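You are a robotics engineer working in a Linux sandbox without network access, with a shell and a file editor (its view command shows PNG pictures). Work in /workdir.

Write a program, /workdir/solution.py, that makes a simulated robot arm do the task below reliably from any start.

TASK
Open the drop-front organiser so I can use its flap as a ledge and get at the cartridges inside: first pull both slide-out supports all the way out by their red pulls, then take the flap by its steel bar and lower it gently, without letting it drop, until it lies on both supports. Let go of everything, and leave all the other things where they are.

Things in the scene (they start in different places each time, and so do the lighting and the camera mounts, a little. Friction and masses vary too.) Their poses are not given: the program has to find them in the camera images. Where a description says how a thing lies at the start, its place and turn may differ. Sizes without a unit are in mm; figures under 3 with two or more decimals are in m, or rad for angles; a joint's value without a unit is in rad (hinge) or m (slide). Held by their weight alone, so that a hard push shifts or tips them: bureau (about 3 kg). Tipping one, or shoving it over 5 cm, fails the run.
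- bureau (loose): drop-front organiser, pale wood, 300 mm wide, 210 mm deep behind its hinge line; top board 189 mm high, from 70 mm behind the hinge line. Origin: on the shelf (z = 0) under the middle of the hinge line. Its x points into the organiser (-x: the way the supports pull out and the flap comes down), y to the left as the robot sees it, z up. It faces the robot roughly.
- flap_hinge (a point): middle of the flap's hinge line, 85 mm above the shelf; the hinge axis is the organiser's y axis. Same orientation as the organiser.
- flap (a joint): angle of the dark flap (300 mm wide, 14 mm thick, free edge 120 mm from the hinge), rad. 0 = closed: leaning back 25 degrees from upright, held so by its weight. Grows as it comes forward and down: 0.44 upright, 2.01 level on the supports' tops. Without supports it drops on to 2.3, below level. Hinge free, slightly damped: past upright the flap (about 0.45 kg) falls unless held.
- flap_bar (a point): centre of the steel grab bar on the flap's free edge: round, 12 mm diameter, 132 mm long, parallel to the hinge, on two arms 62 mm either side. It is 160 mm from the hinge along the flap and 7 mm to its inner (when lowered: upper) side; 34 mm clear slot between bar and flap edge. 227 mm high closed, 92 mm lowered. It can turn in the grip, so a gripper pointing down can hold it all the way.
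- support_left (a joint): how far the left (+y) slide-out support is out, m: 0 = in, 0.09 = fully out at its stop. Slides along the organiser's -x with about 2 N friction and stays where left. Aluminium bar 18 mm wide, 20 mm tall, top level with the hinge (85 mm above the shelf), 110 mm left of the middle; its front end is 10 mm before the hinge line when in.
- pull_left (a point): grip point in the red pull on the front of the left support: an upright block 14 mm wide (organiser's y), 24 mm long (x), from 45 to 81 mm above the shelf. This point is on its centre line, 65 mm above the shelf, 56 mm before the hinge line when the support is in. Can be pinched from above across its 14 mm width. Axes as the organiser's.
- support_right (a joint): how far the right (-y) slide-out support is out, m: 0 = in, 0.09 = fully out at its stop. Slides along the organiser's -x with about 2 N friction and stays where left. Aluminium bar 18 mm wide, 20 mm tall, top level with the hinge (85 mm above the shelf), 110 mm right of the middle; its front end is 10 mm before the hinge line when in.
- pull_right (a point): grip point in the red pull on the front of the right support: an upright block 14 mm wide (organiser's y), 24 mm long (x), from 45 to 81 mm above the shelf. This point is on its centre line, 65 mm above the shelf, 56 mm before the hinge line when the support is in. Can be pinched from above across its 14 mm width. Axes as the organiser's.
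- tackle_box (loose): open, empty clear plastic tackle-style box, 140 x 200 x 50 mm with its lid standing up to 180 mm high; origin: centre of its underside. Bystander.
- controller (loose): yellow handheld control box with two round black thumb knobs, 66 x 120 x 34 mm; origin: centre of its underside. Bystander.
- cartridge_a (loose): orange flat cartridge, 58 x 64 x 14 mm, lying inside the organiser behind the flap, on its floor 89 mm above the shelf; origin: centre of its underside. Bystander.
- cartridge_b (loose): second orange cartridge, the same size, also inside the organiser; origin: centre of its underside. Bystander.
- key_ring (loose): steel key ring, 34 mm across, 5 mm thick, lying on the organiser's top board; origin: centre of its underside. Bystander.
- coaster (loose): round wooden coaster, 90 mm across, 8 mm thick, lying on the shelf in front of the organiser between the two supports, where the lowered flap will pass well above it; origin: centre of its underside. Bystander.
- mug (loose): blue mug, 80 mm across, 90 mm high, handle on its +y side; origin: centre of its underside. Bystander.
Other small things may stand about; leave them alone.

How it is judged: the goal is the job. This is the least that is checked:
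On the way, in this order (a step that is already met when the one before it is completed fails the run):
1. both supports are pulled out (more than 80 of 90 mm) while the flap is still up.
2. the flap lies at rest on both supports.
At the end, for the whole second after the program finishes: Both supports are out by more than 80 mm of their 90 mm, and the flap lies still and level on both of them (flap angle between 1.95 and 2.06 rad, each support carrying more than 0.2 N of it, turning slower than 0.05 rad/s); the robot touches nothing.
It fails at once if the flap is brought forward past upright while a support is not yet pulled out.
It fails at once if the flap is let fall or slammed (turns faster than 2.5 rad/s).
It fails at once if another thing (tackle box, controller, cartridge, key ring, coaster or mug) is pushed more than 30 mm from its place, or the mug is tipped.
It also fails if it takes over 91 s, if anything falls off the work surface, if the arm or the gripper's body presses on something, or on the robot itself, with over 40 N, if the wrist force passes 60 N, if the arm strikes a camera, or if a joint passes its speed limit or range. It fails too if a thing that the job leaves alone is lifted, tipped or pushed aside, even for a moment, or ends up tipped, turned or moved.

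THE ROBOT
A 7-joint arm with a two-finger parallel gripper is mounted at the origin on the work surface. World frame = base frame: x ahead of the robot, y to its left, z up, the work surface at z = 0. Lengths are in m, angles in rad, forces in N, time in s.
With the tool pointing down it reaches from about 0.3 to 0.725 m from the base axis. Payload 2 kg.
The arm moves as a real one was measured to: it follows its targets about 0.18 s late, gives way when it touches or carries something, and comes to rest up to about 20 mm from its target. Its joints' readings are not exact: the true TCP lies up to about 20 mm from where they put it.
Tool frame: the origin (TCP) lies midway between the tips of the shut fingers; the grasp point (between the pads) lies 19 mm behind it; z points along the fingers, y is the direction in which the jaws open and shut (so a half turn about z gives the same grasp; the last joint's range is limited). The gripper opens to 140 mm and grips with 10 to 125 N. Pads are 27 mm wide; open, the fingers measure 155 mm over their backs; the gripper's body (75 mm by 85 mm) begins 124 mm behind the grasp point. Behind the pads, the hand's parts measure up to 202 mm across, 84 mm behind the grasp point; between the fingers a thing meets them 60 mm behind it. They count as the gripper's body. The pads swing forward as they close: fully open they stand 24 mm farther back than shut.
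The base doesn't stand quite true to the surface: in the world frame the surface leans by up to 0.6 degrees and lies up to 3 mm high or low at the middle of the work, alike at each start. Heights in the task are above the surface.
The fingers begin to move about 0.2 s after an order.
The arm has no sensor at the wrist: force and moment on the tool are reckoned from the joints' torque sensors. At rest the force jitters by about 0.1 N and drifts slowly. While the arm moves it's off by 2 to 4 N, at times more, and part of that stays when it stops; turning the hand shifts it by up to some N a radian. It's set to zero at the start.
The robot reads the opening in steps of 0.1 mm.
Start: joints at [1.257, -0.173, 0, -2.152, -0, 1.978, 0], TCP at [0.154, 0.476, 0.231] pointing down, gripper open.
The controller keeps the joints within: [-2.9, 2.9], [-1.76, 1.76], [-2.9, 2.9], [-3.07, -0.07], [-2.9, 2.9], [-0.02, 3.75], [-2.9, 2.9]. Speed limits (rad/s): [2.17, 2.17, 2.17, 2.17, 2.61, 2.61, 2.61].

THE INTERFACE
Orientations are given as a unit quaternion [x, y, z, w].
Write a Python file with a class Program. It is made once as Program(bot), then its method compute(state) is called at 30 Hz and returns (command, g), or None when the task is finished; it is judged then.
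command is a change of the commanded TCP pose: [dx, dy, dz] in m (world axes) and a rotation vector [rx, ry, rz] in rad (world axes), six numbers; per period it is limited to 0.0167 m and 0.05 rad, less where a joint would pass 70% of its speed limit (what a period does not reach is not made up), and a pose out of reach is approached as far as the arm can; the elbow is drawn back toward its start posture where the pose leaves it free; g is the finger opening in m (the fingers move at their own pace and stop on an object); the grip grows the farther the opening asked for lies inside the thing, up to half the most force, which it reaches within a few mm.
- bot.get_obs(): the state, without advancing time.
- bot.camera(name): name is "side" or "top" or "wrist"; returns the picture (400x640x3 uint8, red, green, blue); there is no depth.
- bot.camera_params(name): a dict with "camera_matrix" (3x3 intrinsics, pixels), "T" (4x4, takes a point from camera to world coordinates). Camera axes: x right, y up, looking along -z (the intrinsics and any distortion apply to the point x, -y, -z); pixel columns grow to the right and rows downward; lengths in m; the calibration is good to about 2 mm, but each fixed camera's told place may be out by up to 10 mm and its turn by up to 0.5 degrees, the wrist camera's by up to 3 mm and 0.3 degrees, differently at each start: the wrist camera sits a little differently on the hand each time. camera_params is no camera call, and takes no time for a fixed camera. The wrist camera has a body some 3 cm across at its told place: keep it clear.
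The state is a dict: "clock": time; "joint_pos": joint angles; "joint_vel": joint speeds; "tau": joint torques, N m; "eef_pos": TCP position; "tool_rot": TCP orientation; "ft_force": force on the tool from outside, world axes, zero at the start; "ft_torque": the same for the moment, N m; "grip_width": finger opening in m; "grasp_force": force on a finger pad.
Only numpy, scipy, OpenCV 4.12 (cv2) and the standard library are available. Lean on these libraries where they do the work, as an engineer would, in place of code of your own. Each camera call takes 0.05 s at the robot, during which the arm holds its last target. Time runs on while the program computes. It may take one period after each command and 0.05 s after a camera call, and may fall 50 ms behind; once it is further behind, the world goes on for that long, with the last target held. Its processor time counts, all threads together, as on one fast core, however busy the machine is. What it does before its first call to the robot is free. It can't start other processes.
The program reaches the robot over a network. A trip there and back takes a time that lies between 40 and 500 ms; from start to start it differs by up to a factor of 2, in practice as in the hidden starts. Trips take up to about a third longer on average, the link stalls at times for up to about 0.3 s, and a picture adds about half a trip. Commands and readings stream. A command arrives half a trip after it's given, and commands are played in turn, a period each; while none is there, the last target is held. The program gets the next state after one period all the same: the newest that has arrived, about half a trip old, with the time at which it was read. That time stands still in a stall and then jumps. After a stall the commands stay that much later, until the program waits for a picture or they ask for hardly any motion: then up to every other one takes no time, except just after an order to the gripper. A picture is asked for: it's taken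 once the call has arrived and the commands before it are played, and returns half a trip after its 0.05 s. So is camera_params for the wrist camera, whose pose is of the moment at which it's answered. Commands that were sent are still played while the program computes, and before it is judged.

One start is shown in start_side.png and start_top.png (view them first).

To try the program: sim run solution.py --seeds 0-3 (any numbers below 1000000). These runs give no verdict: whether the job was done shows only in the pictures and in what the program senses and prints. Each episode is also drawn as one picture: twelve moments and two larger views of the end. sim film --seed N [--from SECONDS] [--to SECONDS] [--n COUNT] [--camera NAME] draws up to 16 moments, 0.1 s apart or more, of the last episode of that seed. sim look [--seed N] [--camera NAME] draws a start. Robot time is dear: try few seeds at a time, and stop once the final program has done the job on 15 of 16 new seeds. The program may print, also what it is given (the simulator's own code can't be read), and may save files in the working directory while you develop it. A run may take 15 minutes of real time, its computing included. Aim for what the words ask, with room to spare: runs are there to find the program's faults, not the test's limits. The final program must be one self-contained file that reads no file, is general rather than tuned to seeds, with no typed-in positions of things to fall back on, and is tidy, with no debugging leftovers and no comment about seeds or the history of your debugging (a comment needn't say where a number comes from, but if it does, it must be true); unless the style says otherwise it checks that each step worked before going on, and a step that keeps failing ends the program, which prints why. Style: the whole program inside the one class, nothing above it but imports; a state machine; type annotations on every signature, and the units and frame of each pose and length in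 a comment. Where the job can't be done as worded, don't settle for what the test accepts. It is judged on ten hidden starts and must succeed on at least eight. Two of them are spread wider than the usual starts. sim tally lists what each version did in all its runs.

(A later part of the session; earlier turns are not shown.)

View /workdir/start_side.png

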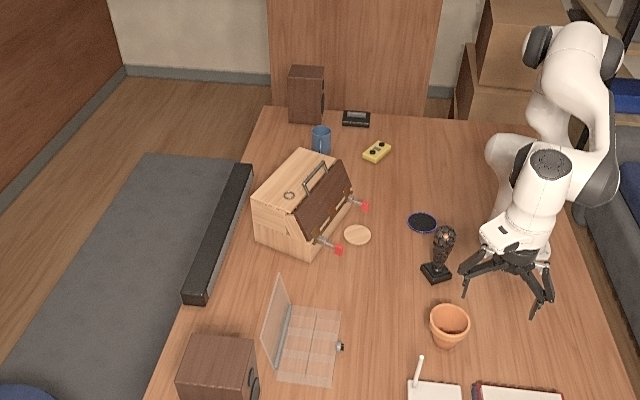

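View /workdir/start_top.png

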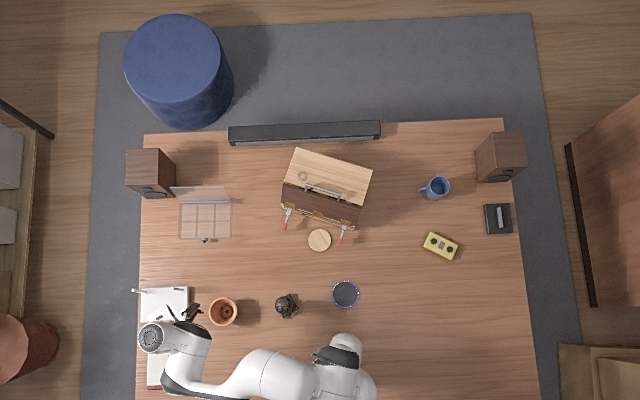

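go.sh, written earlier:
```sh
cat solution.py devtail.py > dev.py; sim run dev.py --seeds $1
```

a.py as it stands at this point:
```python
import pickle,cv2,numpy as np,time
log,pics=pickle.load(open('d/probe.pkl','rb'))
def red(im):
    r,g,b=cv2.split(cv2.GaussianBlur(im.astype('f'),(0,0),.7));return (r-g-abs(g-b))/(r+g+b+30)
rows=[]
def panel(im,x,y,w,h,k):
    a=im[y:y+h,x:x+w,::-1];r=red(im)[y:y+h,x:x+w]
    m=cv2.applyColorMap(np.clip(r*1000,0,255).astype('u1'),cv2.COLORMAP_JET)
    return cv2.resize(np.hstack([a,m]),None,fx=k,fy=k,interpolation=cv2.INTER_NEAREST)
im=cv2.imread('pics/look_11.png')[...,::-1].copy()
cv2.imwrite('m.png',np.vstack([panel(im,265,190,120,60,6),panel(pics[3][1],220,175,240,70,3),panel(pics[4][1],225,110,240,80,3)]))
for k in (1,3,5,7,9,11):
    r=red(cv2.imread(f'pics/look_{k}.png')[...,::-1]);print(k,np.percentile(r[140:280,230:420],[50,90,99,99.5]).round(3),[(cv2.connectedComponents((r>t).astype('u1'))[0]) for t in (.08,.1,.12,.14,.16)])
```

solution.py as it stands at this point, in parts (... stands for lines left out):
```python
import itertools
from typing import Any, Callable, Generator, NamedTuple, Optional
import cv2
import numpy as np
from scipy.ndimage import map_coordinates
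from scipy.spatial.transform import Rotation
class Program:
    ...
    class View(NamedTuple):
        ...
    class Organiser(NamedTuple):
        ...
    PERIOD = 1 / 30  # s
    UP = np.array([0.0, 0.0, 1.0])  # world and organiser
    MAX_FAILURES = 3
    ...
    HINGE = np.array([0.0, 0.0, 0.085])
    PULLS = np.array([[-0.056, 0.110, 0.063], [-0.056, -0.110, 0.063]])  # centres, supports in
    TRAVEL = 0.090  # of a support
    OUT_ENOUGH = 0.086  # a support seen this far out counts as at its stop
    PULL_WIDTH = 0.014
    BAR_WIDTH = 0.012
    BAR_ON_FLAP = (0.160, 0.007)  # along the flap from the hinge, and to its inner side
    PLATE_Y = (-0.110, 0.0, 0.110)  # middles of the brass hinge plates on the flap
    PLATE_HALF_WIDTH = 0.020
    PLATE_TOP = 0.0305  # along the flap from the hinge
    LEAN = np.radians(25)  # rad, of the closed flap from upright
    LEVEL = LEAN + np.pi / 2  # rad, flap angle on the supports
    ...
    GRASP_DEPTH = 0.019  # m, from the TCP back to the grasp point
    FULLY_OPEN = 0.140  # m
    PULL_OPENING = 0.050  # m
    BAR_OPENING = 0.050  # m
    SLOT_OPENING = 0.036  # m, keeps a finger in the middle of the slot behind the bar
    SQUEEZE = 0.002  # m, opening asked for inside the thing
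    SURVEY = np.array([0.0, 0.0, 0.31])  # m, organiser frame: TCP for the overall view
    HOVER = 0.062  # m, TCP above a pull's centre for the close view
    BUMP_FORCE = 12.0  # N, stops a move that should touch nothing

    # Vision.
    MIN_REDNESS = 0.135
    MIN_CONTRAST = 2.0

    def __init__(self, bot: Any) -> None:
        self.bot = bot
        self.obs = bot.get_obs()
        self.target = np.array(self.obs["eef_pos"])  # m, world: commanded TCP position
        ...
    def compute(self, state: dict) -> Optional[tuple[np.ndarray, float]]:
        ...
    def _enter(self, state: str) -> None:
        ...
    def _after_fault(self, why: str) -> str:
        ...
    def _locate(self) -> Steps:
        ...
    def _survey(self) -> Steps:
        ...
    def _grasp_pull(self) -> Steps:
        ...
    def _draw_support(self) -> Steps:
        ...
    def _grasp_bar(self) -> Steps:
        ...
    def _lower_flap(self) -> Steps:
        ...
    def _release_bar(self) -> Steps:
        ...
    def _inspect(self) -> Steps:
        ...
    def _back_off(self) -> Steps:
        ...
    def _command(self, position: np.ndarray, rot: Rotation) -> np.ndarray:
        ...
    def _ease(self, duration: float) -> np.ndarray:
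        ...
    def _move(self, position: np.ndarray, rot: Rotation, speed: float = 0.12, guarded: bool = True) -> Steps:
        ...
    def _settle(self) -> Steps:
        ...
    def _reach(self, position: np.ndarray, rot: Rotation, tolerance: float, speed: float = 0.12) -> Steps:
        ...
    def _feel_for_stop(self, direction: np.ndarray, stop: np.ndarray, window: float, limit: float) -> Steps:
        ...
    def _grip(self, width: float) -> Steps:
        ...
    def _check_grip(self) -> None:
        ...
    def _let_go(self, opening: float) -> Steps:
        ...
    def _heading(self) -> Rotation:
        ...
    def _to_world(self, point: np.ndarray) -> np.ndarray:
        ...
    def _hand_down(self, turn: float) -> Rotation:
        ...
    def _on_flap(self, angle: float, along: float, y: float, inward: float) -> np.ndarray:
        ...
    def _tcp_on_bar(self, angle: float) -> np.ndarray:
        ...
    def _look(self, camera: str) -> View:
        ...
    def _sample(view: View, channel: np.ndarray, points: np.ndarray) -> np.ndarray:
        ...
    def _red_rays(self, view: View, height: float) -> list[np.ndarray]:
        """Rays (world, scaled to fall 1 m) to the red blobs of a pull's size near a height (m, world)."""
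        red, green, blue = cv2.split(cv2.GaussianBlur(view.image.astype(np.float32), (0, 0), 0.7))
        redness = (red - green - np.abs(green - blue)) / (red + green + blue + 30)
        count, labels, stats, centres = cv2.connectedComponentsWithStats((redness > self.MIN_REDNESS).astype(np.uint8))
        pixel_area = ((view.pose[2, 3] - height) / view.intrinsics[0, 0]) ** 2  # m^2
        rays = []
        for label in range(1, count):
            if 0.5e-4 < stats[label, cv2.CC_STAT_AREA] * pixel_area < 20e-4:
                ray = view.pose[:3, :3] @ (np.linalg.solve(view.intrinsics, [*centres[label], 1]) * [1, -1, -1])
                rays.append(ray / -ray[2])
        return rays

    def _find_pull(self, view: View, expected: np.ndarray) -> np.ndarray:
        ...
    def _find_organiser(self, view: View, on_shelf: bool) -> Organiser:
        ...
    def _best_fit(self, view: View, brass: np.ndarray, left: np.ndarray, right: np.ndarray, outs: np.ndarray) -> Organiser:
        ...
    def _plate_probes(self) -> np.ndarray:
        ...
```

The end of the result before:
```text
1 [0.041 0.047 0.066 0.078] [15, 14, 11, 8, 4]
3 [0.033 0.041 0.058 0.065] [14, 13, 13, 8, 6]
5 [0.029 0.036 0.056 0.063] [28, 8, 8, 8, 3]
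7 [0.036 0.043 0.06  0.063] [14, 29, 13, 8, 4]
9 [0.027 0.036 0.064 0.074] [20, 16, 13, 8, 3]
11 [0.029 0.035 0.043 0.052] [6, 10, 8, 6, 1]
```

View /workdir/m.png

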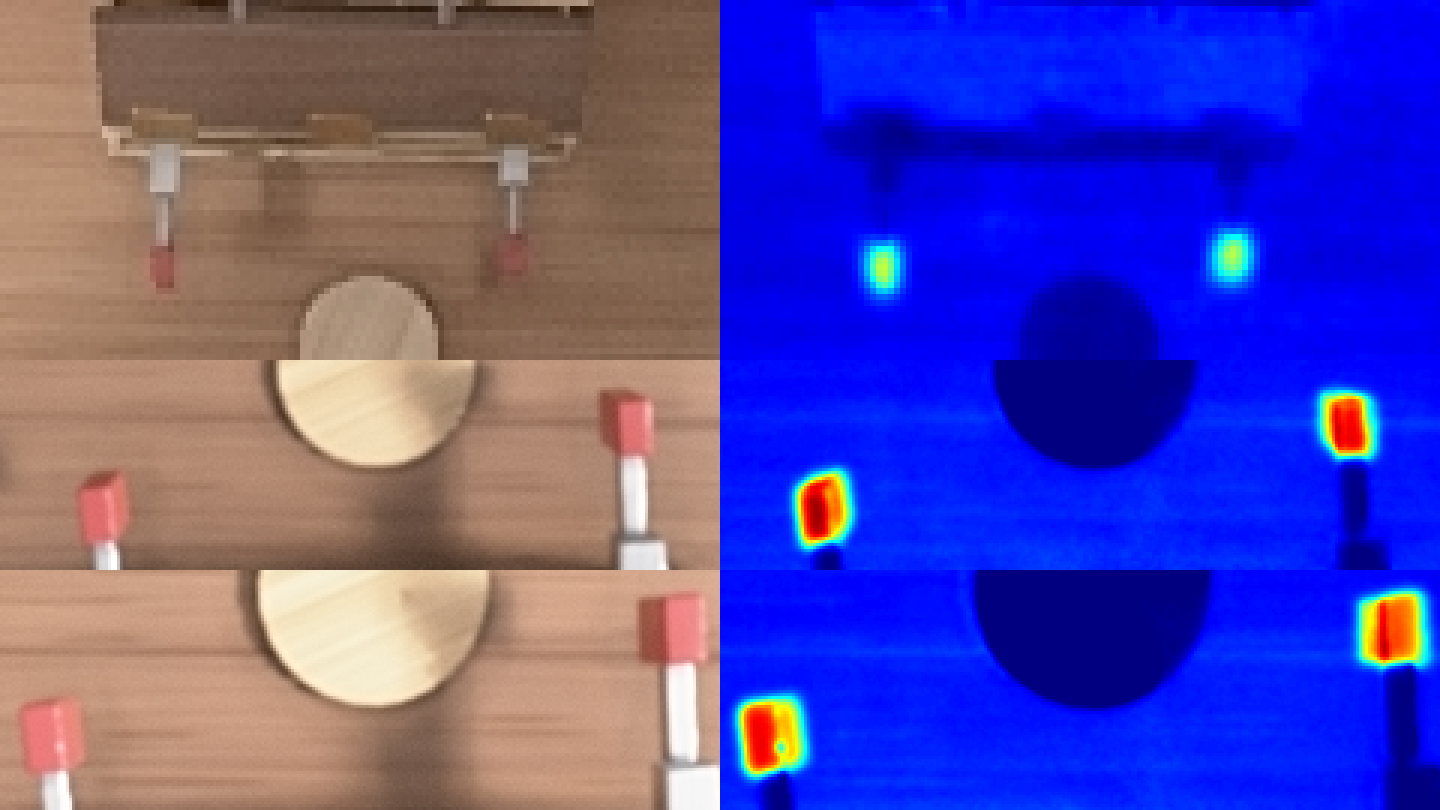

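```bash
cd /workdir; python3 - <<'E'
s=open('solution.py').read()
s=s.replace('''        count, labels, stats, centres = cv2.connectedComponentsWithStats((redness > self.MIN_REDNESS).astype(np.uint8))
        pixel_area = ((view.pose[2, 3] - height) / view.intrinsics[0, 0]) ** 2  # m^2
''','''        redness = np.clip(128 + 400 * redness, 0, 255).astype(np.uint8)
        pixel = (view.pose[2, 3] - height) / view.intrinsics[0, 0]  # m
        surroundings = cv2.medianBlur(redness, int(0.09 / pixel) | 1)
        mask = cv2.subtract(redness, surroundings) > self.MIN_REDNESS
        count, _, stats, centres = cv2.connectedComponentsWithStats(mask.astype(np.uint8))
''').replace("* pixel_area <","* pixel**2 <").replace("MIN_REDNESS = 0.135","MIN_REDNESS = 26").replace("0.5e-4 <","1e-4 <")
open('solution.py','w').write(s)
E
cat > a.py <<'E'
import pickle,cv2,numpy as np,time
from solution import Program as P
log,pics=pickle.load(open('d/probe.pkl','rb'))
p=P.__new__(P)
for i in (0,3,4):
    v=P.View(pics[i][1],pics[i][2]['camera_matrix'],pics[i][2]['T']);t=time.time()
    print(len(p._red_rays(v,.063)),p._find_organiser(v,i==0),time.time()-t)
v0=P.View(pics[0][1],pics[0][2]['camera_matrix'],pics[0][2]['T'])
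for k in (1,3,5,7,9,11):
    v=v0._replace(image=cv2.imread(f'pics/look_{k}.png')[...,::-1].copy())
    try: print(len(p._red_rays(v,.063)),p._find_organiser(v,True))
    except Exception as e: print(k,e,len(p._red_rays(v,.063)))
E
python3 a.py && sh go.sh 3
```

```text
4 Organiser(origin=array([0.51566527, 0.01325544, 0.        ]), yaw=np.float64(0.0916245106279072), out=array([0.0235, 0.0055]), contrast=np.float32(5.250147)) 0.2137737274169922
3 Organiser(origin=array([0.52594924, 0.00766742, 0.00975035]), yaw=np.float64(0.0734176491881255), out=array([0.0215, 0.004 ]), contrast=np.float32(16.3243)) 0.0637214183807373
2 Organiser(origin=array([0.52517302, 0.00981795, 0.00911146]), yaw=np.float64(0.07917299711067866), out=array([0.022, 0.005]), contrast=np.float32(19.61263)) 0.054876089096069336
5 Organiser(origin=array([0.59494648, 0.00974468, 0.        ]), yaw=np.float64(0.20694622358951412), out=array([0.0225, 0.0165]), contrast=np.float32(5.372063))
5 Organiser(origin=array([ 0.5607177 , -0.09763893,  0.        ]), yaw=np.float64(-0.6313682153491567), out=array([0.022 , 0.0175]), contrast=np.float32(6.331468))
4 Organiser(origin=array([0.51565652, 0.01336265, 0.        ]), yaw=np.float64(0.09516020294042762), out=array([0.023, 0.006]), contrast=np.float32(5.2842083))
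6 Organiser(origin=array([ 0.60344014, -0.07018168,  0.        ]), yaw=np.float64(-0.1676102925284444), out=array([0.016 , 0.0085]), contrast=np.float32(5.5510097))
4 Organiser(origin=array([0.53288591, 0.12749863, 0.        ]), yaw=np.float64(0.05496852852920968), out=array([0.014, 0.01 ]), contrast=np.float32(6.531135))
3 Organiser(origin=array([0.53770515, 0.05063658, 0.        ]), yaw=np.float64(0.014538278271991223), out=array([0.022, 0.013]), contrast=np.float32(2.9229195))
seed 3: ran (65.66 s, 0.11 s of it while the program computed)
  peaks (forces smoothed over 0.04 s; joint_speed as a share of its limit): {'wrist_N': 6.06, 'joint_speed': 0.4}
  printed:
    tag 227218
     org [0.5157 0.0133 0.    ] 5.25 [0.0235 0.0055] 5.3
    1.0 survey;  org [0.5252 0.01   0.0095] 4.18 [0.0225 0.0045] 17.5
    5.6 grasp_pull;  pull shift [-0.0006  0.0084  0.    ]
    13.6 draw_support; 19.2 grasp_pull;  pull shift [-0.0009  0.0039  0.    ]
    29.4 draw_support; 35.2 survey;  org [0.5247 0.0105 0.0086] 4.23 [0.0895 0.091 ] 17.0
    37.2 grasp_bar; 47.8 lower_flap; 59.1 release_bar; 60.8 inspect; 63.9 end
seed 3 drawn, picture: /workdir/pics/film_2_3.png
1 run
```

View /workdir/pics/film_2_3.png

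```bash
cd /workdir; cat > tr.py <<'E'
import pickle,cv2,numpy as np,sys
from scipy.spatial.transform import Rotation as R
np.set_printoptions(precision=1,suppress=True,linewidth=170,floatmode='fixed',formatter={'float':'{:7.1f}'.format})
L,V=pickle.load(open('d/%s.pkl'%sys.argv[1],'rb'))
k=int(sys.argv[2])
for s,o,t,g,org in L[::k]:
    if len(sys.argv)>3 and s not in sys.argv[3:]: continue
    r=R.from_euler('z',org[1]).inv()
    p=r.apply(o['eef_pos']-org[0])*1e3;c=r.apply(t-org[0])*1e3
    print('%5.2f %-8s'%(o['clock'],s[:8]),p,c-p,r.apply(o['ft_force']),'%.1f %.1f %.0f'%(g*1e3,o['grip_width']*1e3,o['grasp_force']), '%.1f'%np.hypot(p[0],p[2]+19-85) if s=='lower_flap' else '')
ims=[v[2][0][...,::-1] for v in V]
while len(ims)%3: ims.append(ims[0]*0)
cv2.imwrite('m.png',np.vstack([np.hstack(ims[i:i+3]) for i in range(0,len(ims),3)]))
E
python3 tr.py 227218 8
```

View /workdir/m.png

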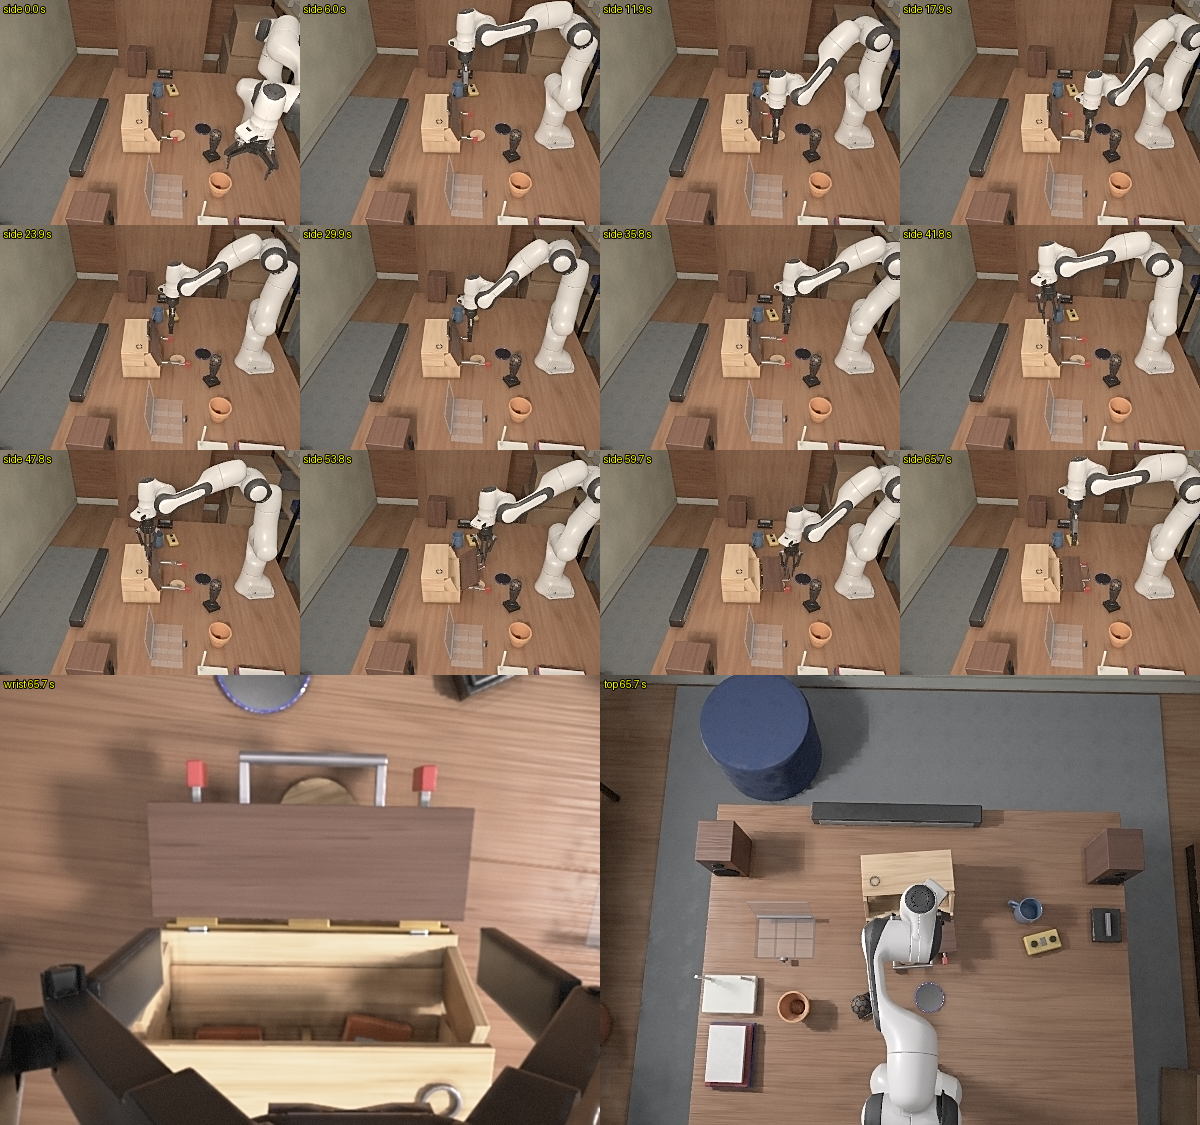

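```text
 0.00 locate   [ -317.6   493.3   229.0] [    0.0     0.0     0.5] [    0.0     0.0     0.0] 140.0 139.9 0 
 0.53 locate   [ -317.6   493.3   229.0] [   -0.0     0.0    31.9] [   -0.1    -0.1     0.2] 140.0 139.9 0 
 0.82 locate   [ -316.2   496.5   237.8] [   -1.4    -3.2    64.5] [    0.2    -0.5    -3.8] 140.0 139.9 0 
 1.07 survey   [ -315.6   497.8   278.4] [   -0.1    -7.5    31.6] [   -0.2    -1.6    -3.0] 140.0 139.9 0 
 1.34 survey   [ -315.4   498.4   306.4] [   13.9   -30.2     3.6] [   -0.6    -0.6    -1.4] 140.0 139.9 0 
 1.61 survey   [ -307.4   490.8   306.2] [   31.6   -62.4     3.8] [   -2.9    -0.3    -1.7] 140.0 139.9 0 
 1.87 survey   [ -282.8   462.2   307.0] [   41.2   -87.0     3.0] [    0.2    -0.6    -2.7] 140.0 139.9 0 
 2.13 survey   [ -248.8   412.2   308.9] [   47.2   -99.0     1.1] [   -1.7    -1.8    -2.6] 140.0 139.9 0 
 2.42 survey   [ -206.5   346.1   309.7] [   47.7   -99.4     0.3] [   -0.0    -1.0    -2.3] 140.0 139.9 0 
 2.67 survey   [ -166.6   281.9   309.6] [   50.6  -101.8     0.4] [   -1.7    -0.8    -3.6] 140.0 139.9 0 
 2.91 survey   [ -130.0   218.2   308.5] [   54.0  -100.2     1.5] [    0.0    -1.6    -3.0] 140.0 139.9 0 
 3.18 survey   [  -99.9   147.8   306.7] [   58.1   -83.0     3.3] [   -0.5    -0.8    -2.0] 140.0 139.9 0 
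 3.48 survey   [  -64.9    82.7   308.4] [   48.8   -57.6     1.6] [    0.9    -1.4    -1.2] 140.0 139.9 0 
 3.74 survey   [  -36.8    36.5   307.7] [   34.9   -33.6     2.3] [    0.4     0.1    -1.0] 140.0 139.9 0 
 4.17 survey   [   -9.9    -1.3   306.3] [    9.9     1.3     3.7] [   -0.5    -1.7    -1.1] 140.0 139.9 0 
 4.43 survey   [   -6.7    -2.3   306.4] [    6.7     2.3     3.6] [   -2.0    -1.7    -0.9] 140.0 139.9 0 
 4.72 survey   [   -6.7    -1.3   307.5] [    6.7     1.3     2.5] [   -2.2    -1.5    -0.7] 140.0 139.9 0 
 4.97 survey   [   -6.8    -1.7   307.5] [    6.8     1.7     2.5] [   -2.4    -1.0    -0.7] 140.0 139.9 0 
 5.24 survey   [   -6.9    -1.7   307.4] [    6.9     1.7     2.6] [   -1.9    -0.9    -0.9] 140.0 139.9 0 
 5.50 survey   [   -7.0    -1.7   307.4] [    7.0     1.7     2.6] [   -1.8    -1.1    -1.0] 140.0 139.9 0 
 6.18 grasp_pu [  -16.3     1.8   297.7] [    4.8     5.6    -3.0] [   -1.3    -0.6    -0.9] 50.0 139.9 0 
 6.43 grasp_pu [  -16.3     2.7   297.4] [   -4.1    18.4   -25.3] [   -1.3    -1.2    -0.7] 50.0 123.9 0 
 6.70 grasp_pu [  -17.4    11.4   286.2] [  -16.2    29.8   -47.5] [   -0.2    -1.4     0.7] 50.0 57.3 0 
 6.98 grasp_pu [  -23.8    30.4   250.1] [  -24.8    33.8   -49.3] [    0.4    -2.8    -0.6] 50.0 50.0 0 
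 7.24 grasp_pu [  -36.8    52.7   212.7] [  -26.0    33.2   -47.8] [    1.7    -2.8    -2.0] 50.0 50.0 0 
 7.52 grasp_pu [  -53.3    74.9   174.2] [  -20.2    27.5   -36.7] [   -0.1    -1.8    -3.3] 50.0 50.0 0 
 7.74 grasp_pu [  -63.8    87.3   150.8] [  -14.6    22.6   -25.6] [   -0.0    -2.3    -1.7] 50.0 50.0 0 
 8.23 grasp_pu [  -78.7   104.2   122.7] [    0.2     5.8     2.3] [   -0.5    -2.5    -2.5] 50.0 50.0 0 
 8.48 grasp_pu [  -78.5   104.3   122.7] [    0.1    11.0     4.5] [   -0.4    -2.8    -2.3] 50.0 50.0 0 
 8.96 grasp_pu [  -76.5   109.3   124.0] [   -2.0     6.5     3.4] [   -0.6    -1.2    -2.5] 50.0 50.0 0 
 9.22 grasp_pu [  -77.1   109.5   124.7] [   -1.3     6.3     2.6] [   -0.6    -1.1    -2.4] 50.0 50.0 0 
 9.86 grasp_pu [  -77.2   109.5   124.6] [   -1.3     6.5    -5.4] [   -0.8    -1.1    -2.4] 50.0 50.0 0 
10.13 grasp_pu [  -77.6   109.5   122.1] [   -1.1     7.1   -22.3] [   -0.4    -0.9    -1.2] 50.0 50.0 0 
10.39 grasp_pu [  -80.3   110.0   110.3] [    1.4     7.4   -33.8] [   -0.8    -1.7    -2.7] 50.0 50.0 0 
10.65 grasp_pu [  -81.4   111.2    88.5] [    2.4     6.9   -31.3] [   -0.4    -1.3    -2.8] 50.0 50.0 0 
10.93 grasp_pu [  -81.7   112.6    64.5] [    2.6     5.7   -15.5] [   -0.5    -1.2    -0.2] 50.0 50.0 0 
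11.39 grasp_pu [  -81.9   113.5    49.6] [    2.8     4.9    -0.6] [   -0.3    -2.1    -2.0] 50.0 50.0 0 
11.67 grasp_pu [  -81.8   113.5    49.6] [    5.2     9.4    -1.2] [   -0.4    -1.9    -2.4] 50.0 50.0 0 
12.08 grasp_pu [  -78.1   117.5    50.3] [    1.7     5.7    -1.9] [   -0.3    -1.8    -2.7] 50.0 50.0 0 
12.36 grasp_pu [  -78.1   118.3    50.2] [    1.8     5.0    -1.8] [    0.1    -1.8    -2.9] 48.4 50.0 0 
12.62 grasp_pu [  -78.1   118.3    50.2] [    1.8     5.0    -1.8] [   -0.0    -1.8    -3.0] 33.4 50.0 0 
12.88 grasp_pu [  -78.1   118.3    50.2] [    1.8     5.0    -1.8] [   -0.1    -1.7    -3.0] 16.3 40.6 0 
13.29 grasp_pu [  -78.1   118.5    50.2] [    1.8     4.8    -1.8] [   -0.4     0.7    -3.4] 12.0 15.0 1 
13.55 grasp_pu [  -78.1   119.4    50.2] [    1.7     3.9    -1.9] [   -0.7    -2.8     1.0] 12.0 13.0 25 
13.82 draw_sup [  -78.1   119.4    50.2] [   -3.0     3.9    -1.9] [   -0.7    -2.8     1.1] 12.0 13.0 25 
14.08 draw_sup [  -78.1   119.4    50.2] [  -14.7     3.9    -1.9] [   -0.5    -2.7     1.0] 12.0 13.0 25 
14.35 draw_sup [  -79.0   119.4    50.2] [  -29.1     3.9    -1.8] [    3.2    -1.3    -0.0] 12.0 13.0 25 
14.61 draw_sup [  -90.0   119.4    50.2] [  -33.4     3.9    -1.9] [    1.0    -1.1     0.4] 12.0 13.0 25 
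14.89 draw_sup [ -107.0   119.4    50.3] [  -28.1     3.8    -1.9] [    1.7    -1.7     0.5] 12.0 13.0 25 
15.17 draw_sup [ -121.7   119.5    50.3] [  -18.2     3.8    -2.0] [    2.1    -2.3     0.1] 12.0 13.0 25 
15.43 draw_sup [ -127.3   119.5    50.3] [  -14.7     3.8    -2.0] [    2.5    -2.3     1.0] 12.0 13.0 25 
15.70 draw_sup [ -131.4   119.5    50.4] [  -12.7     3.8    -2.0] [    3.8    -1.9     0.6] 12.0 13.0 25 
15.95 draw_sup [ -133.7   119.5    50.4] [  -12.5     3.8    -2.0] [    4.1    -2.3     1.6] 12.0 13.0 25 
16.22 draw_sup [ -135.8   119.5    50.4] [  -12.6     3.8    -2.0] [    3.3    -2.6     1.4] 12.0 13.0 25 
16.49 draw_sup [ -138.0   119.5    50.4] [  -12.5     3.8    -2.0] [    2.8    -2.7     1.3] 12.0 13.0 25 
16.74 draw_sup [ -140.1   119.5    50.4] [  -12.6     3.8    -2.0] [    1.8    -2.5     0.6] 12.0 13.0 25 
17.02 draw_sup [ -142.4   119.5    50.4] [  -12.4     3.8    -2.0] [    1.7    -1.8     0.8] 12.0 13.0 25 
17.29 draw_sup [ -144.5   119.5    50.4] [  -12.4     3.8    -2.0] [    2.7    -1.2     1.3] 12.0 13.0 25 
17.55 draw_sup [ -145.0   119.6    50.4] [  -14.0     3.7    -2.1] [    3.6    -0.7     0.4] 12.0 13.0 25 
17.82 draw_sup [ -145.0   119.6    50.4] [  -15.3     3.7    -2.1] [    4.9    -0.7    -0.3] 50.0 13.0 25 
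18.09 draw_sup [ -145.0   119.7    50.5] [  -15.3     3.6    -2.1] [    5.9    -0.8    -0.7] 50.0 13.0 25 
18.36 draw_sup [ -147.5   119.5    49.0] [  -12.9     3.7    -0.6] [    1.7    -1.5    -0.1] 50.0 29.1 0 
18.61 draw_sup [ -157.0   119.5    44.0] [   -3.3     3.8    20.4] [    1.1    -2.5    -2.3] 50.0 50.0 0 
18.90 draw_sup [ -156.7   119.6    44.8] [   -3.7     3.7    63.5] [    1.2    -2.0    -2.6] 50.0 50.0 0 
19.17 grasp_pu [ -156.5   119.6    57.5] [   -3.8     3.6    71.9] [   -0.1    -3.2    -4.6] 50.0 50.0 0 
19.42 grasp_pu [ -155.4   119.6    99.5] [    0.4    -8.9    29.6] [   -0.3    -2.4    -1.6] 50.0 50.0 0 
19.69 grasp_pu [ -154.3   119.9   126.2] [   11.3   -37.2     2.4] [    0.5    -1.9    -1.4] 50.0 50.0 0 
19.95 grasp_pu [ -153.0   114.3   126.6] [   26.4   -70.0     1.3] [    0.1     1.4    -1.0] 50.0 50.0 0 
20.23 grasp_pu [ -144.8    85.5   126.7] [   36.7   -84.4     0.3] [   -2.7    -0.8    -1.5] 50.0 50.0 0 
20.49 grasp_pu [ -129.7    46.2   127.3] [   39.8   -87.5    -1.0] [    0.4    -1.2    -3.3] 50.0 50.0 0 
20.75 grasp_pu [ -113.2     5.0   127.1] [   38.8   -82.6    -1.5] [   -1.3    -2.1    -1.0] 50.0 50.0 0 
21.03 grasp_pu [  -94.6   -39.5   126.5] [   30.8   -62.7    -1.4] [    0.4    -1.6    -1.2] 50.0 50.0 0 
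21.30 grasp_pu [  -79.3   -77.0   125.3] [   18.8   -33.0    -0.3] [    0.2    -2.1     0.3] 50.0 50.0 0 
21.88 grasp_pu [  -64.2  -111.4   122.2] [    3.7     1.4     2.8] [    0.3    -1.0    -0.5] 50.0 50.0 0 
22.13 grasp_pu [  -63.8  -110.9   122.4] [    3.3     0.9     2.6] [    0.1    -1.2    -0.8] 50.0 50.0 0 
22.40 grasp_pu [  -63.8  -110.9   122.7] [    3.3     0.9     2.3] [    0.0    -1.0    -0.6] 50.0 50.0 0 
22.67 grasp_pu [  -63.7  -111.0   123.0] [    3.2     1.0     2.0] [   -0.0    -1.2    -0.5] 50.0 50.0 0 
22.93 grasp_pu [  -63.7  -111.1   123.0] [    3.2     1.1     2.0] [    0.2    -1.1    -0.6] 50.0 50.0 0 
23.57 grasp_pu [  -63.8  -111.2   123.0] [    3.3     1.2     1.5] [    0.4    -0.9    -0.6] 50.0 50.0 0 
23.83 grasp_pu [  -63.9  -111.2   122.9] [    3.2     1.9   -10.3] [    0.4    -0.8    -0.4] 50.0 50.0 0 
24.12 grasp_pu [  -65.7  -110.3   118.2] [    4.8     2.0   -26.8] [    0.8    -0.7    -0.8] 50.0 50.0 0 
24.37 grasp_pu [  -64.9  -109.8   103.4] [    3.8     2.7   -34.7] [   -0.7    -0.2    -0.1] 50.0 50.0 0 
24.64 grasp_pu [  -64.8  -108.9    79.0] [    3.4     2.6   -26.6] [    0.1    -1.8    -1.4] 50.0 50.0 0 
25.06 grasp_pu [  -65.5  -107.6    52.3] [    4.1     1.5    -3.3] [   -0.2     0.5    -1.2] 50.0 50.0 0 
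25.33 grasp_pu [  -65.5  -107.7    49.6] [    4.1     1.5    -0.6] [   -0.5    -0.1    -1.0] 50.0 50.0 0 
25.60 grasp_pu [  -65.4  -107.6    49.6] [    4.0     1.5    -0.6] [   -0.5     0.0    -1.3] 50.0 50.0 0 
25.86 grasp_pu [  -65.4  -107.6    49.6] [    4.0     1.5    -0.6] [   -0.4    -0.1    -1.2] 50.0 50.0 0 
26.12 grasp_pu [  -65.4  -107.6    49.6] [    4.0     1.5    -0.6] [   -0.5     0.0    -1.1] 50.0 50.0 0 
26.38 grasp_pu [  -65.4  -107.6    49.6] [    4.0     1.5    -0.6] [   -0.5     0.0    -1.1] 50.0 50.0 0 
26.64 grasp_pu [  -65.4  -107.6    49.6] [    7.0     2.6    -1.0] [   -0.4     0.1    -1.3] 50.0 50.0 0 
27.08 grasp_pu [  -60.9  -106.3    49.8] [    3.6     1.7    -1.4] [   -0.3    -1.0    -1.4] 50.0 50.0 0 
27.34 grasp_pu [  -60.7  -106.3    49.6] [    3.4     1.7    -1.2] [   -0.3    -1.4    -1.7] 50.0 50.0 0 
27.62 grasp_pu [  -60.7  -106.1    49.6] [    3.3     1.5    -1.2] [   -0.5    -1.4    -2.0] 50.0 50.0 0 
27.88 grasp_pu [  -60.7  -106.1    49.6] [    3.3     1.6    -1.2] [   -0.6    -1.5    -1.9] 50.0 50.0 0 
28.13 grasp_pu [  -60.7  -106.1    49.6] [    3.3     1.5    -1.2] [   -0.6    -1.5    -2.0] 49.3 50.0 0 
28.41 grasp_pu [  -60.7  -106.1    49.6] [    3.3     1.5    -1.2] [   -0.6    -1.6    -2.0] 35.7 50.0 0 
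28.65 grasp_pu [  -60.7  -106.1    49.6] [    3.3     1.5    -1.2] [   -0.6    -1.6    -2.0] 17.9 44.4 0 
29.09 grasp_pu [  -60.7  -106.0    49.6] [    3.3     1.4    -1.2] [   -1.0    -0.0    -1.4] 12.0 16.4 1 
29.37 grasp_pu [  -60.4  -104.8    49.6] [    3.0     0.2    -1.2] [   -2.7    -0.1     2.3] 12.0 13.0 26 
29.62 draw_sup [  -60.4  -104.8    49.6] [   -0.7     0.2    -1.2] [   -2.5    -0.1     2.3] 12.0 13.0 26 
29.91 draw_sup [  -60.4  -104.8    49.6] [  -10.5     0.2    -1.2] [   -2.3     0.4     2.4] 12.0 13.0 26 
30.13 draw_sup [  -60.5  -104.8    49.6] [  -24.1     0.2    -1.2] [    0.8     0.6     1.5] 12.0 13.0 25 
30.43 draw_sup [  -68.8  -104.9    49.6] [  -31.3     0.3    -1.2] [    3.6    -0.7     0.7] 12.0 13.0 25 
30.70 draw_sup [  -83.4  -104.9    49.6] [  -31.9     0.3    -1.2] [    2.4    -0.3     1.2] 12.0 13.0 25 
30.96 draw_sup [  -98.7  -105.0    49.6] [  -29.6     0.4    -1.2] [    2.8    -0.6     2.4] 12.0 13.0 26 
31.23 draw_sup [ -113.6  -105.0    49.7] [  -23.1     0.4    -1.3] [    2.9    -2.5     0.8] 12.0 13.0 26 
31.51 draw_sup [ -125.2  -105.1    49.7] [  -14.2     0.5    -1.3] [    2.5    -1.6    -0.4] 12.0 13.0 26 
31.77 draw_sup [ -130.9  -105.1    49.7] [  -10.6     0.5    -1.3] [    2.4    -3.1     0.2] 12.0 13.0 26 
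32.03 draw_sup [ -133.1  -105.2    49.7] [  -10.6     0.6    -1.3] [    3.0    -2.3     0.2] 12.0 13.0 26 
32.31 draw_sup [ -135.2  -105.2    49.7] [  -10.6     0.6    -1.3] [    1.9    -2.3    -0.6] 12.0 13.0 26 
32.56 draw_sup [ -137.3  -105.2    49.7] [  -10.6     0.6    -1.3] [    1.3    -2.6    -0.6] 12.0 13.0 26 
32.83 draw_sup [ -139.6  -105.2    49.8] [  -10.5     0.6    -1.3] [    1.7    -2.7     0.2] 12.0 13.0 26 
33.10 draw_sup [ -141.8  -105.2    49.8] [  -10.4     0.6    -1.3] [    2.4    -1.6     1.0] 12.0 13.0 26 
33.37 draw_sup [ -144.0  -105.3    49.8] [  -10.3     0.7    -1.3] [    2.4    -1.9     0.4] 12.0 13.0 26 
33.63 draw_sup [ -145.5  -105.3    49.8] [  -11.0     0.7    -1.4] [    3.4    -1.4    -1.5] 12.0 13.0 26 
33.90 draw_sup [ -145.4  -105.3    49.8] [  -13.2     0.7    -1.4] [    4.2    -0.8    -1.5] 12.0 13.0 26 
34.16 draw_sup [ -145.4  -105.3    49.8] [  -13.4     0.7    -1.4] [    5.6    -0.4    -2.5] 50.0 13.0 25 
34.44 draw_sup [ -150.1  -105.0    47.1] [   -8.7     0.4     1.3] [    0.1    -1.0    -1.3] 50.0 39.5 0 
34.67 draw_sup [ -156.8  -104.9    43.7] [   -2.0     0.3    25.7] [    1.0    -1.5    -3.2] 50.0 50.0 0 
34.97 draw_sup [ -154.7  -105.5    48.4] [   -4.1     0.9    64.9] [    0.8    -2.4    -4.4] 50.0 50.0 0 
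35.23 survey   [ -155.8  -104.6    82.5] [   -1.9     0.8    48.2] [   -0.8    -2.4    -2.7] 140.0 50.0 0 
35.51 survey   [ -153.8  -105.0   122.9] [   19.7    16.7    34.8] [   -1.1    -2.1    -1.4] 140.0 50.0 0 
35.77 survey   [ -147.1   -99.5   138.3] [   55.8    39.4    67.9] [    0.3    -2.8    -3.3] 140.0 101.6 0 
36.03 survey   [ -116.0   -78.7   181.8] [   71.3    49.3    77.3] [   -1.3    -1.6    -2.8] 140.0 139.9 0 
36.31 survey   [  -69.0   -45.4   238.8] [   59.4    39.0    60.3] [   -0.4    -1.3    -2.2] 140.0 139.9 0 
36.73 survey   [   -9.7    -4.6   300.2] [    9.7     4.6     9.8] [    0.9    -1.6    -2.1] 140.0 139.9 0 
36.95 survey   [    1.6     0.0   306.0] [   -1.6    -0.0     4.0] [   -0.7    -2.6    -1.7] 140.0 139.9 0 
37.78 grasp_ba [    3.0     0.7   306.5] [   -1.8    -1.3     4.0] [    0.7    -1.9    -1.2] 50.0 139.9 0 
38.05 grasp_ba [    3.1     1.0   306.5] [    3.3    -1.5     0.6] [    0.4    -2.1    -1.3] 50.0 130.1 0 
38.32 grasp_ba [    4.0     3.0   305.3] [   11.3    -3.4    -4.1] [    0.1    -3.6    -2.1] 50.0 63.5 0 
38.56 grasp_ba [    7.6     3.1   301.1] [   19.2    -3.5    -7.4] [   -0.3    -3.1    -1.3] 50.0 50.0 0 
38.84 grasp_ba [   14.9     3.3   293.8] [   24.4    -3.6    -8.3] [   -0.3    -1.7    -1.4] 50.0 50.0 0 
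39.12 grasp_ba [   24.3     3.9   285.4] [   27.2    -4.0    -7.9] [    0.4    -0.2    -0.7] 50.0 50.0 0 
39.38 grasp_ba [   35.2     4.1   277.6] [   26.7    -4.2    -6.9] [   -0.2     1.3    -1.7] 50.0 50.0 0 
39.63 grasp_ba [   45.8     4.4   270.1] [   23.3    -4.4    -4.1] [   -1.1    -0.7     1.4] 50.0 50.0 0 
39.90 grasp_ba [   54.5     4.5   264.1] [   17.3    -4.5     0.1] [   -2.4    -1.2    -0.3] 50.0 50.0 0 
40.32 grasp_ba [   60.9     4.7   260.2] [   10.9    -4.7     4.0] [   -1.8    -0.7    -2.4] 50.0 50.0 0 
40.60 grasp_ba [   61.5     4.8   260.7] [   10.3    -4.8     3.5] [   -1.6    -1.6    -2.3] 50.0 50.0 0 
40.87 grasp_ba [   61.5     4.7   260.7] [   10.3    -4.7     3.5] [   -2.0    -1.4    -2.1] 50.0 50.0 0 
41.10 grasp_ba [   61.5     4.6   260.7] [   10.3    -4.6     3.5] [   -1.9    -1.4    -2.1] 50.0 50.0 0 
41.40 grasp_ba [   61.5     4.5   260.7] [   10.3    -4.5     3.5] [   -1.7    -1.3    -2.3] 50.0 50.0 0 
41.67 grasp_ba [   61.5     4.4   260.6] [   13.0    -5.5     4.4] [   -1.8    -1.3    -2.3] 50.0 50.0 0 
42.09 grasp_ba [   67.2     1.5   263.0] [   14.9    -5.9     4.7] [   -0.7    -2.4    -3.8] 50.0 50.0 0 
42.36 grasp_ba [   70.9     0.7   264.3] [   11.3    -5.1     3.4] [   -1.2    -1.8    -3.6] 50.0 50.0 0 
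42.62 grasp_ba [   71.0     0.4   264.1] [   10.4    -4.5    -0.8] [   -1.0    -1.3    -3.7] 50.0 50.0 0 
42.90 grasp_ba [   71.3     0.3   263.5] [    7.4    -3.2   -15.5] [   -1.3    -1.8    -3.7] 50.0 50.0 0 
43.13 grasp_ba [   73.6     0.0   257.2] [    1.7    -1.5   -28.4] [   -0.6    -1.3    -1.9] 50.0 50.0 0 
43.42 grasp_ba [   73.0    -0.5   236.5] [   -0.4     0.1   -23.0] [   -0.6    -1.6    -1.7] 50.0 50.0 0 
43.86 grasp_ba [   67.9    -0.8   211.2] [    3.9     0.8    -2.0] [   -2.3    -0.2    -2.2] 50.0 50.0 0 
44.10 grasp_ba [   67.0    -0.8   208.7] [    4.8     0.8     0.4] [   -1.3     0.1    -1.4] 50.0 50.0 0 
44.38 grasp_ba [   67.1    -0.9   208.7] [    9.4     1.7     0.8] [   -1.3     0.1    -1.5] 50.0 50.0 0 
44.79 grasp_ba [   74.4     0.5   207.3] [    2.1     0.4     2.3] [   -0.7     0.5    -2.7] 50.0 50.0 0 
45.08 grasp_ba [   74.5     0.3   207.1] [   -0.6    -0.1     4.5] [   -1.5     0.3    -2.6] 50.0 50.0 0 
45.50 grasp_ba [   74.3     0.0   207.3] [   -0.5     0.2     4.4] [   -1.3     0.8    -2.8] 50.0 50.0 0 
45.77 grasp_ba [   74.2     0.0   207.4] [   -2.5     0.3     5.8] [   -1.3     0.8    -3.1] 50.0 50.0 0 
46.14 grasp_ba [   72.8     0.2   208.5] [   -1.3     0.1     4.9] [   -1.7    -0.4    -3.5] 50.0 50.0 0 
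46.43 grasp_ba [   71.7     0.3   209.6] [   -0.2     0.0     3.8] [   -1.0    -0.3    -3.3] 49.8 50.0 0 
46.71 grasp_ba [   71.6     0.2   209.3] [   -0.1     0.1     4.1] [   -0.9    -0.5    -3.2] 37.3 50.0 0 
46.97 grasp_ba [   71.6     0.2   209.3] [   -0.1     0.1     4.1] [   -0.8    -0.5    -3.2] 18.2 44.0 0 
47.23 grasp_ba [   71.6     0.2   209.3] [   -0.1     0.1     4.1] [   -0.9    -0.5    -3.2] 10.0 25.5 0 
47.67 grasp_ba [   71.4     0.1   209.4] [    0.1     0.1     4.0] [   -0.9    -0.7    -3.2] 10.0 10.8 19 
47.92 lower_fl [   71.4     0.1   209.4] [   -0.3     0.1     4.2] [   -0.9    -0.7    -3.1] 10.0 10.8 19 160.2
48.19 lower_fl [   71.4     0.1   209.4] [   -2.1     0.1     5.0] [   -0.8    -0.7    -3.2] 10.0 10.8 19 160.2
48.45 lower_fl [   71.4     0.1   209.4] [   -5.2     0.1     6.4] [   -0.2    -0.4    -3.7] 10.0 10.8 19 160.2
48.73 lower_fl [   70.4     0.1   209.9] [   -8.6     0.1     7.8] [   -0.2    -0.2    -3.7] 10.0 10.8 18 160.2
49.00 lower_fl [   67.7     0.1   211.3] [  -11.5     0.1     8.5] [    1.3    -0.4    -4.0] 10.0 10.8 18 160.3
49.26 lower_fl [   64.4     0.1   212.9] [  -14.9     0.2     9.2] [    1.5    -1.4    -4.7] 10.0 10.8 18 160.4
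49.53 lower_fl [   59.1     0.0   215.5] [  -17.6     0.2     8.9] [    2.3    -1.3    -3.9] 10.0 10.8 18 160.7
49.77 lower_fl [   52.9    -0.0   218.1] [  -20.4     0.3     8.3] [    2.8    -1.0    -2.8] 10.0 10.8 18 161.1
50.05 lower_fl [   44.6    -0.1   221.3] [  -22.1     0.3     6.8] [    2.7    -1.6    -3.4] 10.0 10.6 18 161.5
50.33 lower_fl [   35.0    -0.2   224.2] [  -23.4     0.4     4.8] [    1.2    -1.1    -3.0] 10.0 10.6 18 162.1
50.58 lower_fl [   24.9    -0.3   226.7] [  -24.9     0.5     2.7] [    2.3    -1.1    -1.0] 10.0 10.6 18 162.6
50.84 lower_fl [   13.8    -0.3   228.6] [  -26.0     0.5     0.1] [    1.8     0.0    -2.4] 10.0 10.6 18 163.2
51.13 lower_fl [    0.6    -0.4   229.9] [  -25.4     0.6    -2.8] [    2.0    -1.0     0.7] 10.0 10.6 18 163.9
51.38 lower_fl [  -11.3    -0.4   229.7] [  -26.3     0.6    -5.3] [    1.1    -0.5    -0.7] 10.0 10.6 18 164.1
51.66 lower_fl [  -25.7    -0.5   227.7] [  -24.8     0.6    -7.2] [    0.3    -1.9    -2.3] 10.0 10.6 18 163.8
51.92 lower_fl [  -39.2    -0.5   224.7] [  -24.0     0.7    -9.1] [    1.1    -2.2    -0.3] 10.0 10.6 19 163.4
52.19 lower_fl [  -53.7    -0.5   220.0] [  -21.9     0.6   -10.5] [    0.6    -0.5    -0.7] 10.0 10.6 19 163.1
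52.46 lower_fl [  -67.6    -0.5   214.0] [  -19.8     0.6   -11.8] [   -0.7    -1.1     1.3] 10.0 10.6 19 162.7
52.69 lower_fl [  -79.2    -0.4   207.8] [  -19.3     0.5   -13.6] [   -1.7    -3.3     0.7] 10.0 10.6 19 162.4
52.99 lower_fl [  -93.4    -0.3   198.5] [  -15.4     0.4   -13.2] [   -0.3    -3.1     0.6] 10.0 10.6 20 162.1
53.25 lower_fl [ -104.6    -0.2   189.5] [  -13.5     0.3   -13.8] [   -0.8    -2.4     0.2] 10.0 10.6 20 161.8
53.52 lower_fl [ -115.1    -0.1   179.5] [  -11.3     0.2   -13.7] [   -1.1    -3.5    -2.7] 10.0 10.6 20 161.6
53.79 lower_fl [ -124.2     0.1   169.2] [   -9.3     0.0   -13.6] [   -1.6    -4.2    -0.9] 10.0 10.6 20 161.5
54.05 lower_fl [ -132.0     0.2   158.8] [   -7.7    -0.1   -13.5] [   -1.9    -3.7     0.7] 10.0 10.6 20 161.3
54.33 lower_fl [ -138.9     0.6   147.9] [   -5.8    -0.5   -12.5] [   -0.3    -3.8     0.8] 10.0 10.6 20 161.3
54.59 lower_fl [ -144.5     1.0   137.5] [   -4.4    -0.9   -11.8] [   -0.5    -2.9    -0.1] 10.0 10.6 20 161.3
54.85 lower_fl [ -149.0     1.1   127.8] [   -3.2    -1.1   -11.2] [   -1.8    -3.6    -1.2] 10.0 10.6 21 161.3
55.12 lower_fl [ -152.8     1.3   118.5] [   -1.8    -1.3   -10.2] [   -0.6    -3.0    -2.3] 10.0 10.6 20 161.5
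55.39 lower_fl [ -155.3     1.5   110.8] [   -1.0    -1.5    -9.9] [   -0.7    -3.3    -1.5] 10.0 10.6 20 161.7
55.66 lower_fl [ -157.1     1.7   104.5] [   -0.5    -1.6    -9.8] [   -1.0    -2.5    -1.2] 10.0 10.6 20 161.7
55.92 lower_fl [ -158.3     1.8    99.5] [   -0.2    -1.8    -9.9] [    0.1    -2.2    -0.7] 10.0 10.6 20 161.8
56.19 lower_fl [ -159.2     1.9    94.5] [    0.3    -1.9    -8.8] [    0.0    -2.4    -2.3] 10.0 10.6 20 161.8
56.44 lower_fl [ -160.0     1.9    90.3] [    0.8    -1.9    -7.0] [    1.0    -3.2    -4.1] 10.0 10.6 20 161.8
56.69 lower_fl [ -160.5     2.0    87.3] [    1.2    -2.0    -4.8] [    1.8    -2.2    -3.1] 10.0 10.6 20 161.9
56.99 lower_fl [ -160.7     2.0    85.6] [    1.4    -2.0    -5.1] [    1.3    -2.6    -2.8] 10.0 10.6 20 161.9
57.27 lower_fl [ -160.9     2.0    84.1] [    1.6    -2.0    -5.8] [    2.0    -1.8    -2.7] 10.0 10.6 20 161.9
57.51 lower_fl [ -161.1     2.0    82.2] [    1.8    -2.0    -6.0] [    1.9    -1.5    -2.1] 10.0 10.6 20 161.9
57.80 lower_fl [ -161.3     2.1    79.8] [    2.0    -2.1    -5.7] [    2.1    -0.9    -1.8] 10.0 10.6 20 161.9
58.07 lower_fl [ -161.5     2.1    77.6] [    2.2    -2.1    -5.7] [    1.8    -0.9    -1.8] 10.0 10.6 20 161.9
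58.33 lower_fl [ -161.7     2.1    75.5] [    2.4    -2.1    -5.7] [    1.2     0.4    -1.4] 10.0 10.6 20 162.0
58.55 lower_fl [ -161.8     2.1    73.7] [    2.5    -2.1    -6.0] [    1.2     1.2    -1.8] 10.0 10.6 20 161.9
58.86 lower_fl [ -161.8     2.1    72.2] [    2.5    -2.1    -6.7] [   -1.3     1.4     0.7] 10.0 10.6 20 161.9
59.12 release_ [ -161.8     2.1    72.2] [    2.5    -2.1    -8.6] [   -1.5     1.4     1.0] 36.0 10.6 20 
59.39 release_ [ -161.8     2.1    72.2] [    2.5    -2.1    -8.5] [   -2.5     1.4     3.1] 36.0 10.6 20 
59.66 release_ [ -163.7     2.2    68.9] [    4.4    -2.2    -4.6] [   -0.6     0.1    -0.9] 36.0 35.9 0 
59.92 release_ [ -165.4     2.3    65.0] [    6.1    -2.3    11.8] [   -1.2    -0.6    -1.1] 36.0 36.0 0 
60.18 release_ [ -165.4     2.3    65.0] [    6.1    -2.3    33.6] [   -1.1    -0.5    -1.3] 36.0 36.0 0 
60.46 release_ [ -159.8     1.9    75.4] [    0.5    -1.9    45.0] [   -2.1    -1.7    -2.6] 36.0 36.0 0 
60.73 release_ [ -158.1     1.8   100.1] [   -1.2    -1.8    32.9] [    0.3    -0.9    -0.9] 36.0 36.0 0 
60.99 inspect  [ -157.6     1.7   119.6] [    0.5    -1.7    17.9] [   -0.8    -0.5    -0.9] 140.0 36.0 0 
61.26 inspect  [ -157.3     1.6   126.8] [    8.9    -1.6    26.2] [   -0.8    -1.1    -2.0] 140.0 43.9 0 
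61.52 inspect  [ -154.3    -0.8   134.6] [   19.4     0.8    42.5] [   -1.0    -1.1    -3.0] 140.0 108.3 0 
61.79 inspect  [ -145.7    -1.1   152.3] [   27.4     1.1    54.0] [   -1.5    -0.4    -3.9] 140.0 139.9 0 
62.05 inspect  [ -135.3    -1.3   176.6] [   34.4     1.3    60.7] [   -1.2    -2.2    -1.9] 140.0 139.9 0 
62.33 inspect  [ -117.9    -1.8   209.5] [   33.5     1.8    57.1] [   -1.3    -1.2    -2.4] 140.0 139.9 0 
62.59 inspect  [ -100.8    -2.4   239.1] [   29.9     2.4    51.6] [   -0.4    -1.8    -0.5] 140.0 139.9 0 
62.86 inspect  [  -84.1    -2.9   267.4] [   21.9     2.9    38.7] [   -0.5    -0.8    -1.8] 140.0 139.9 0 
63.39 inspect  [  -61.0    -1.9   303.4] [    1.0     1.9     6.6] [    0.5    -1.1    -1.6] 140.0 139.9 0 
63.62 inspect  [  -58.0    -1.7   305.8] [   -2.0     1.7     4.2] [   -0.9    -0.9    -2.5] 140.0 139.9 0
```

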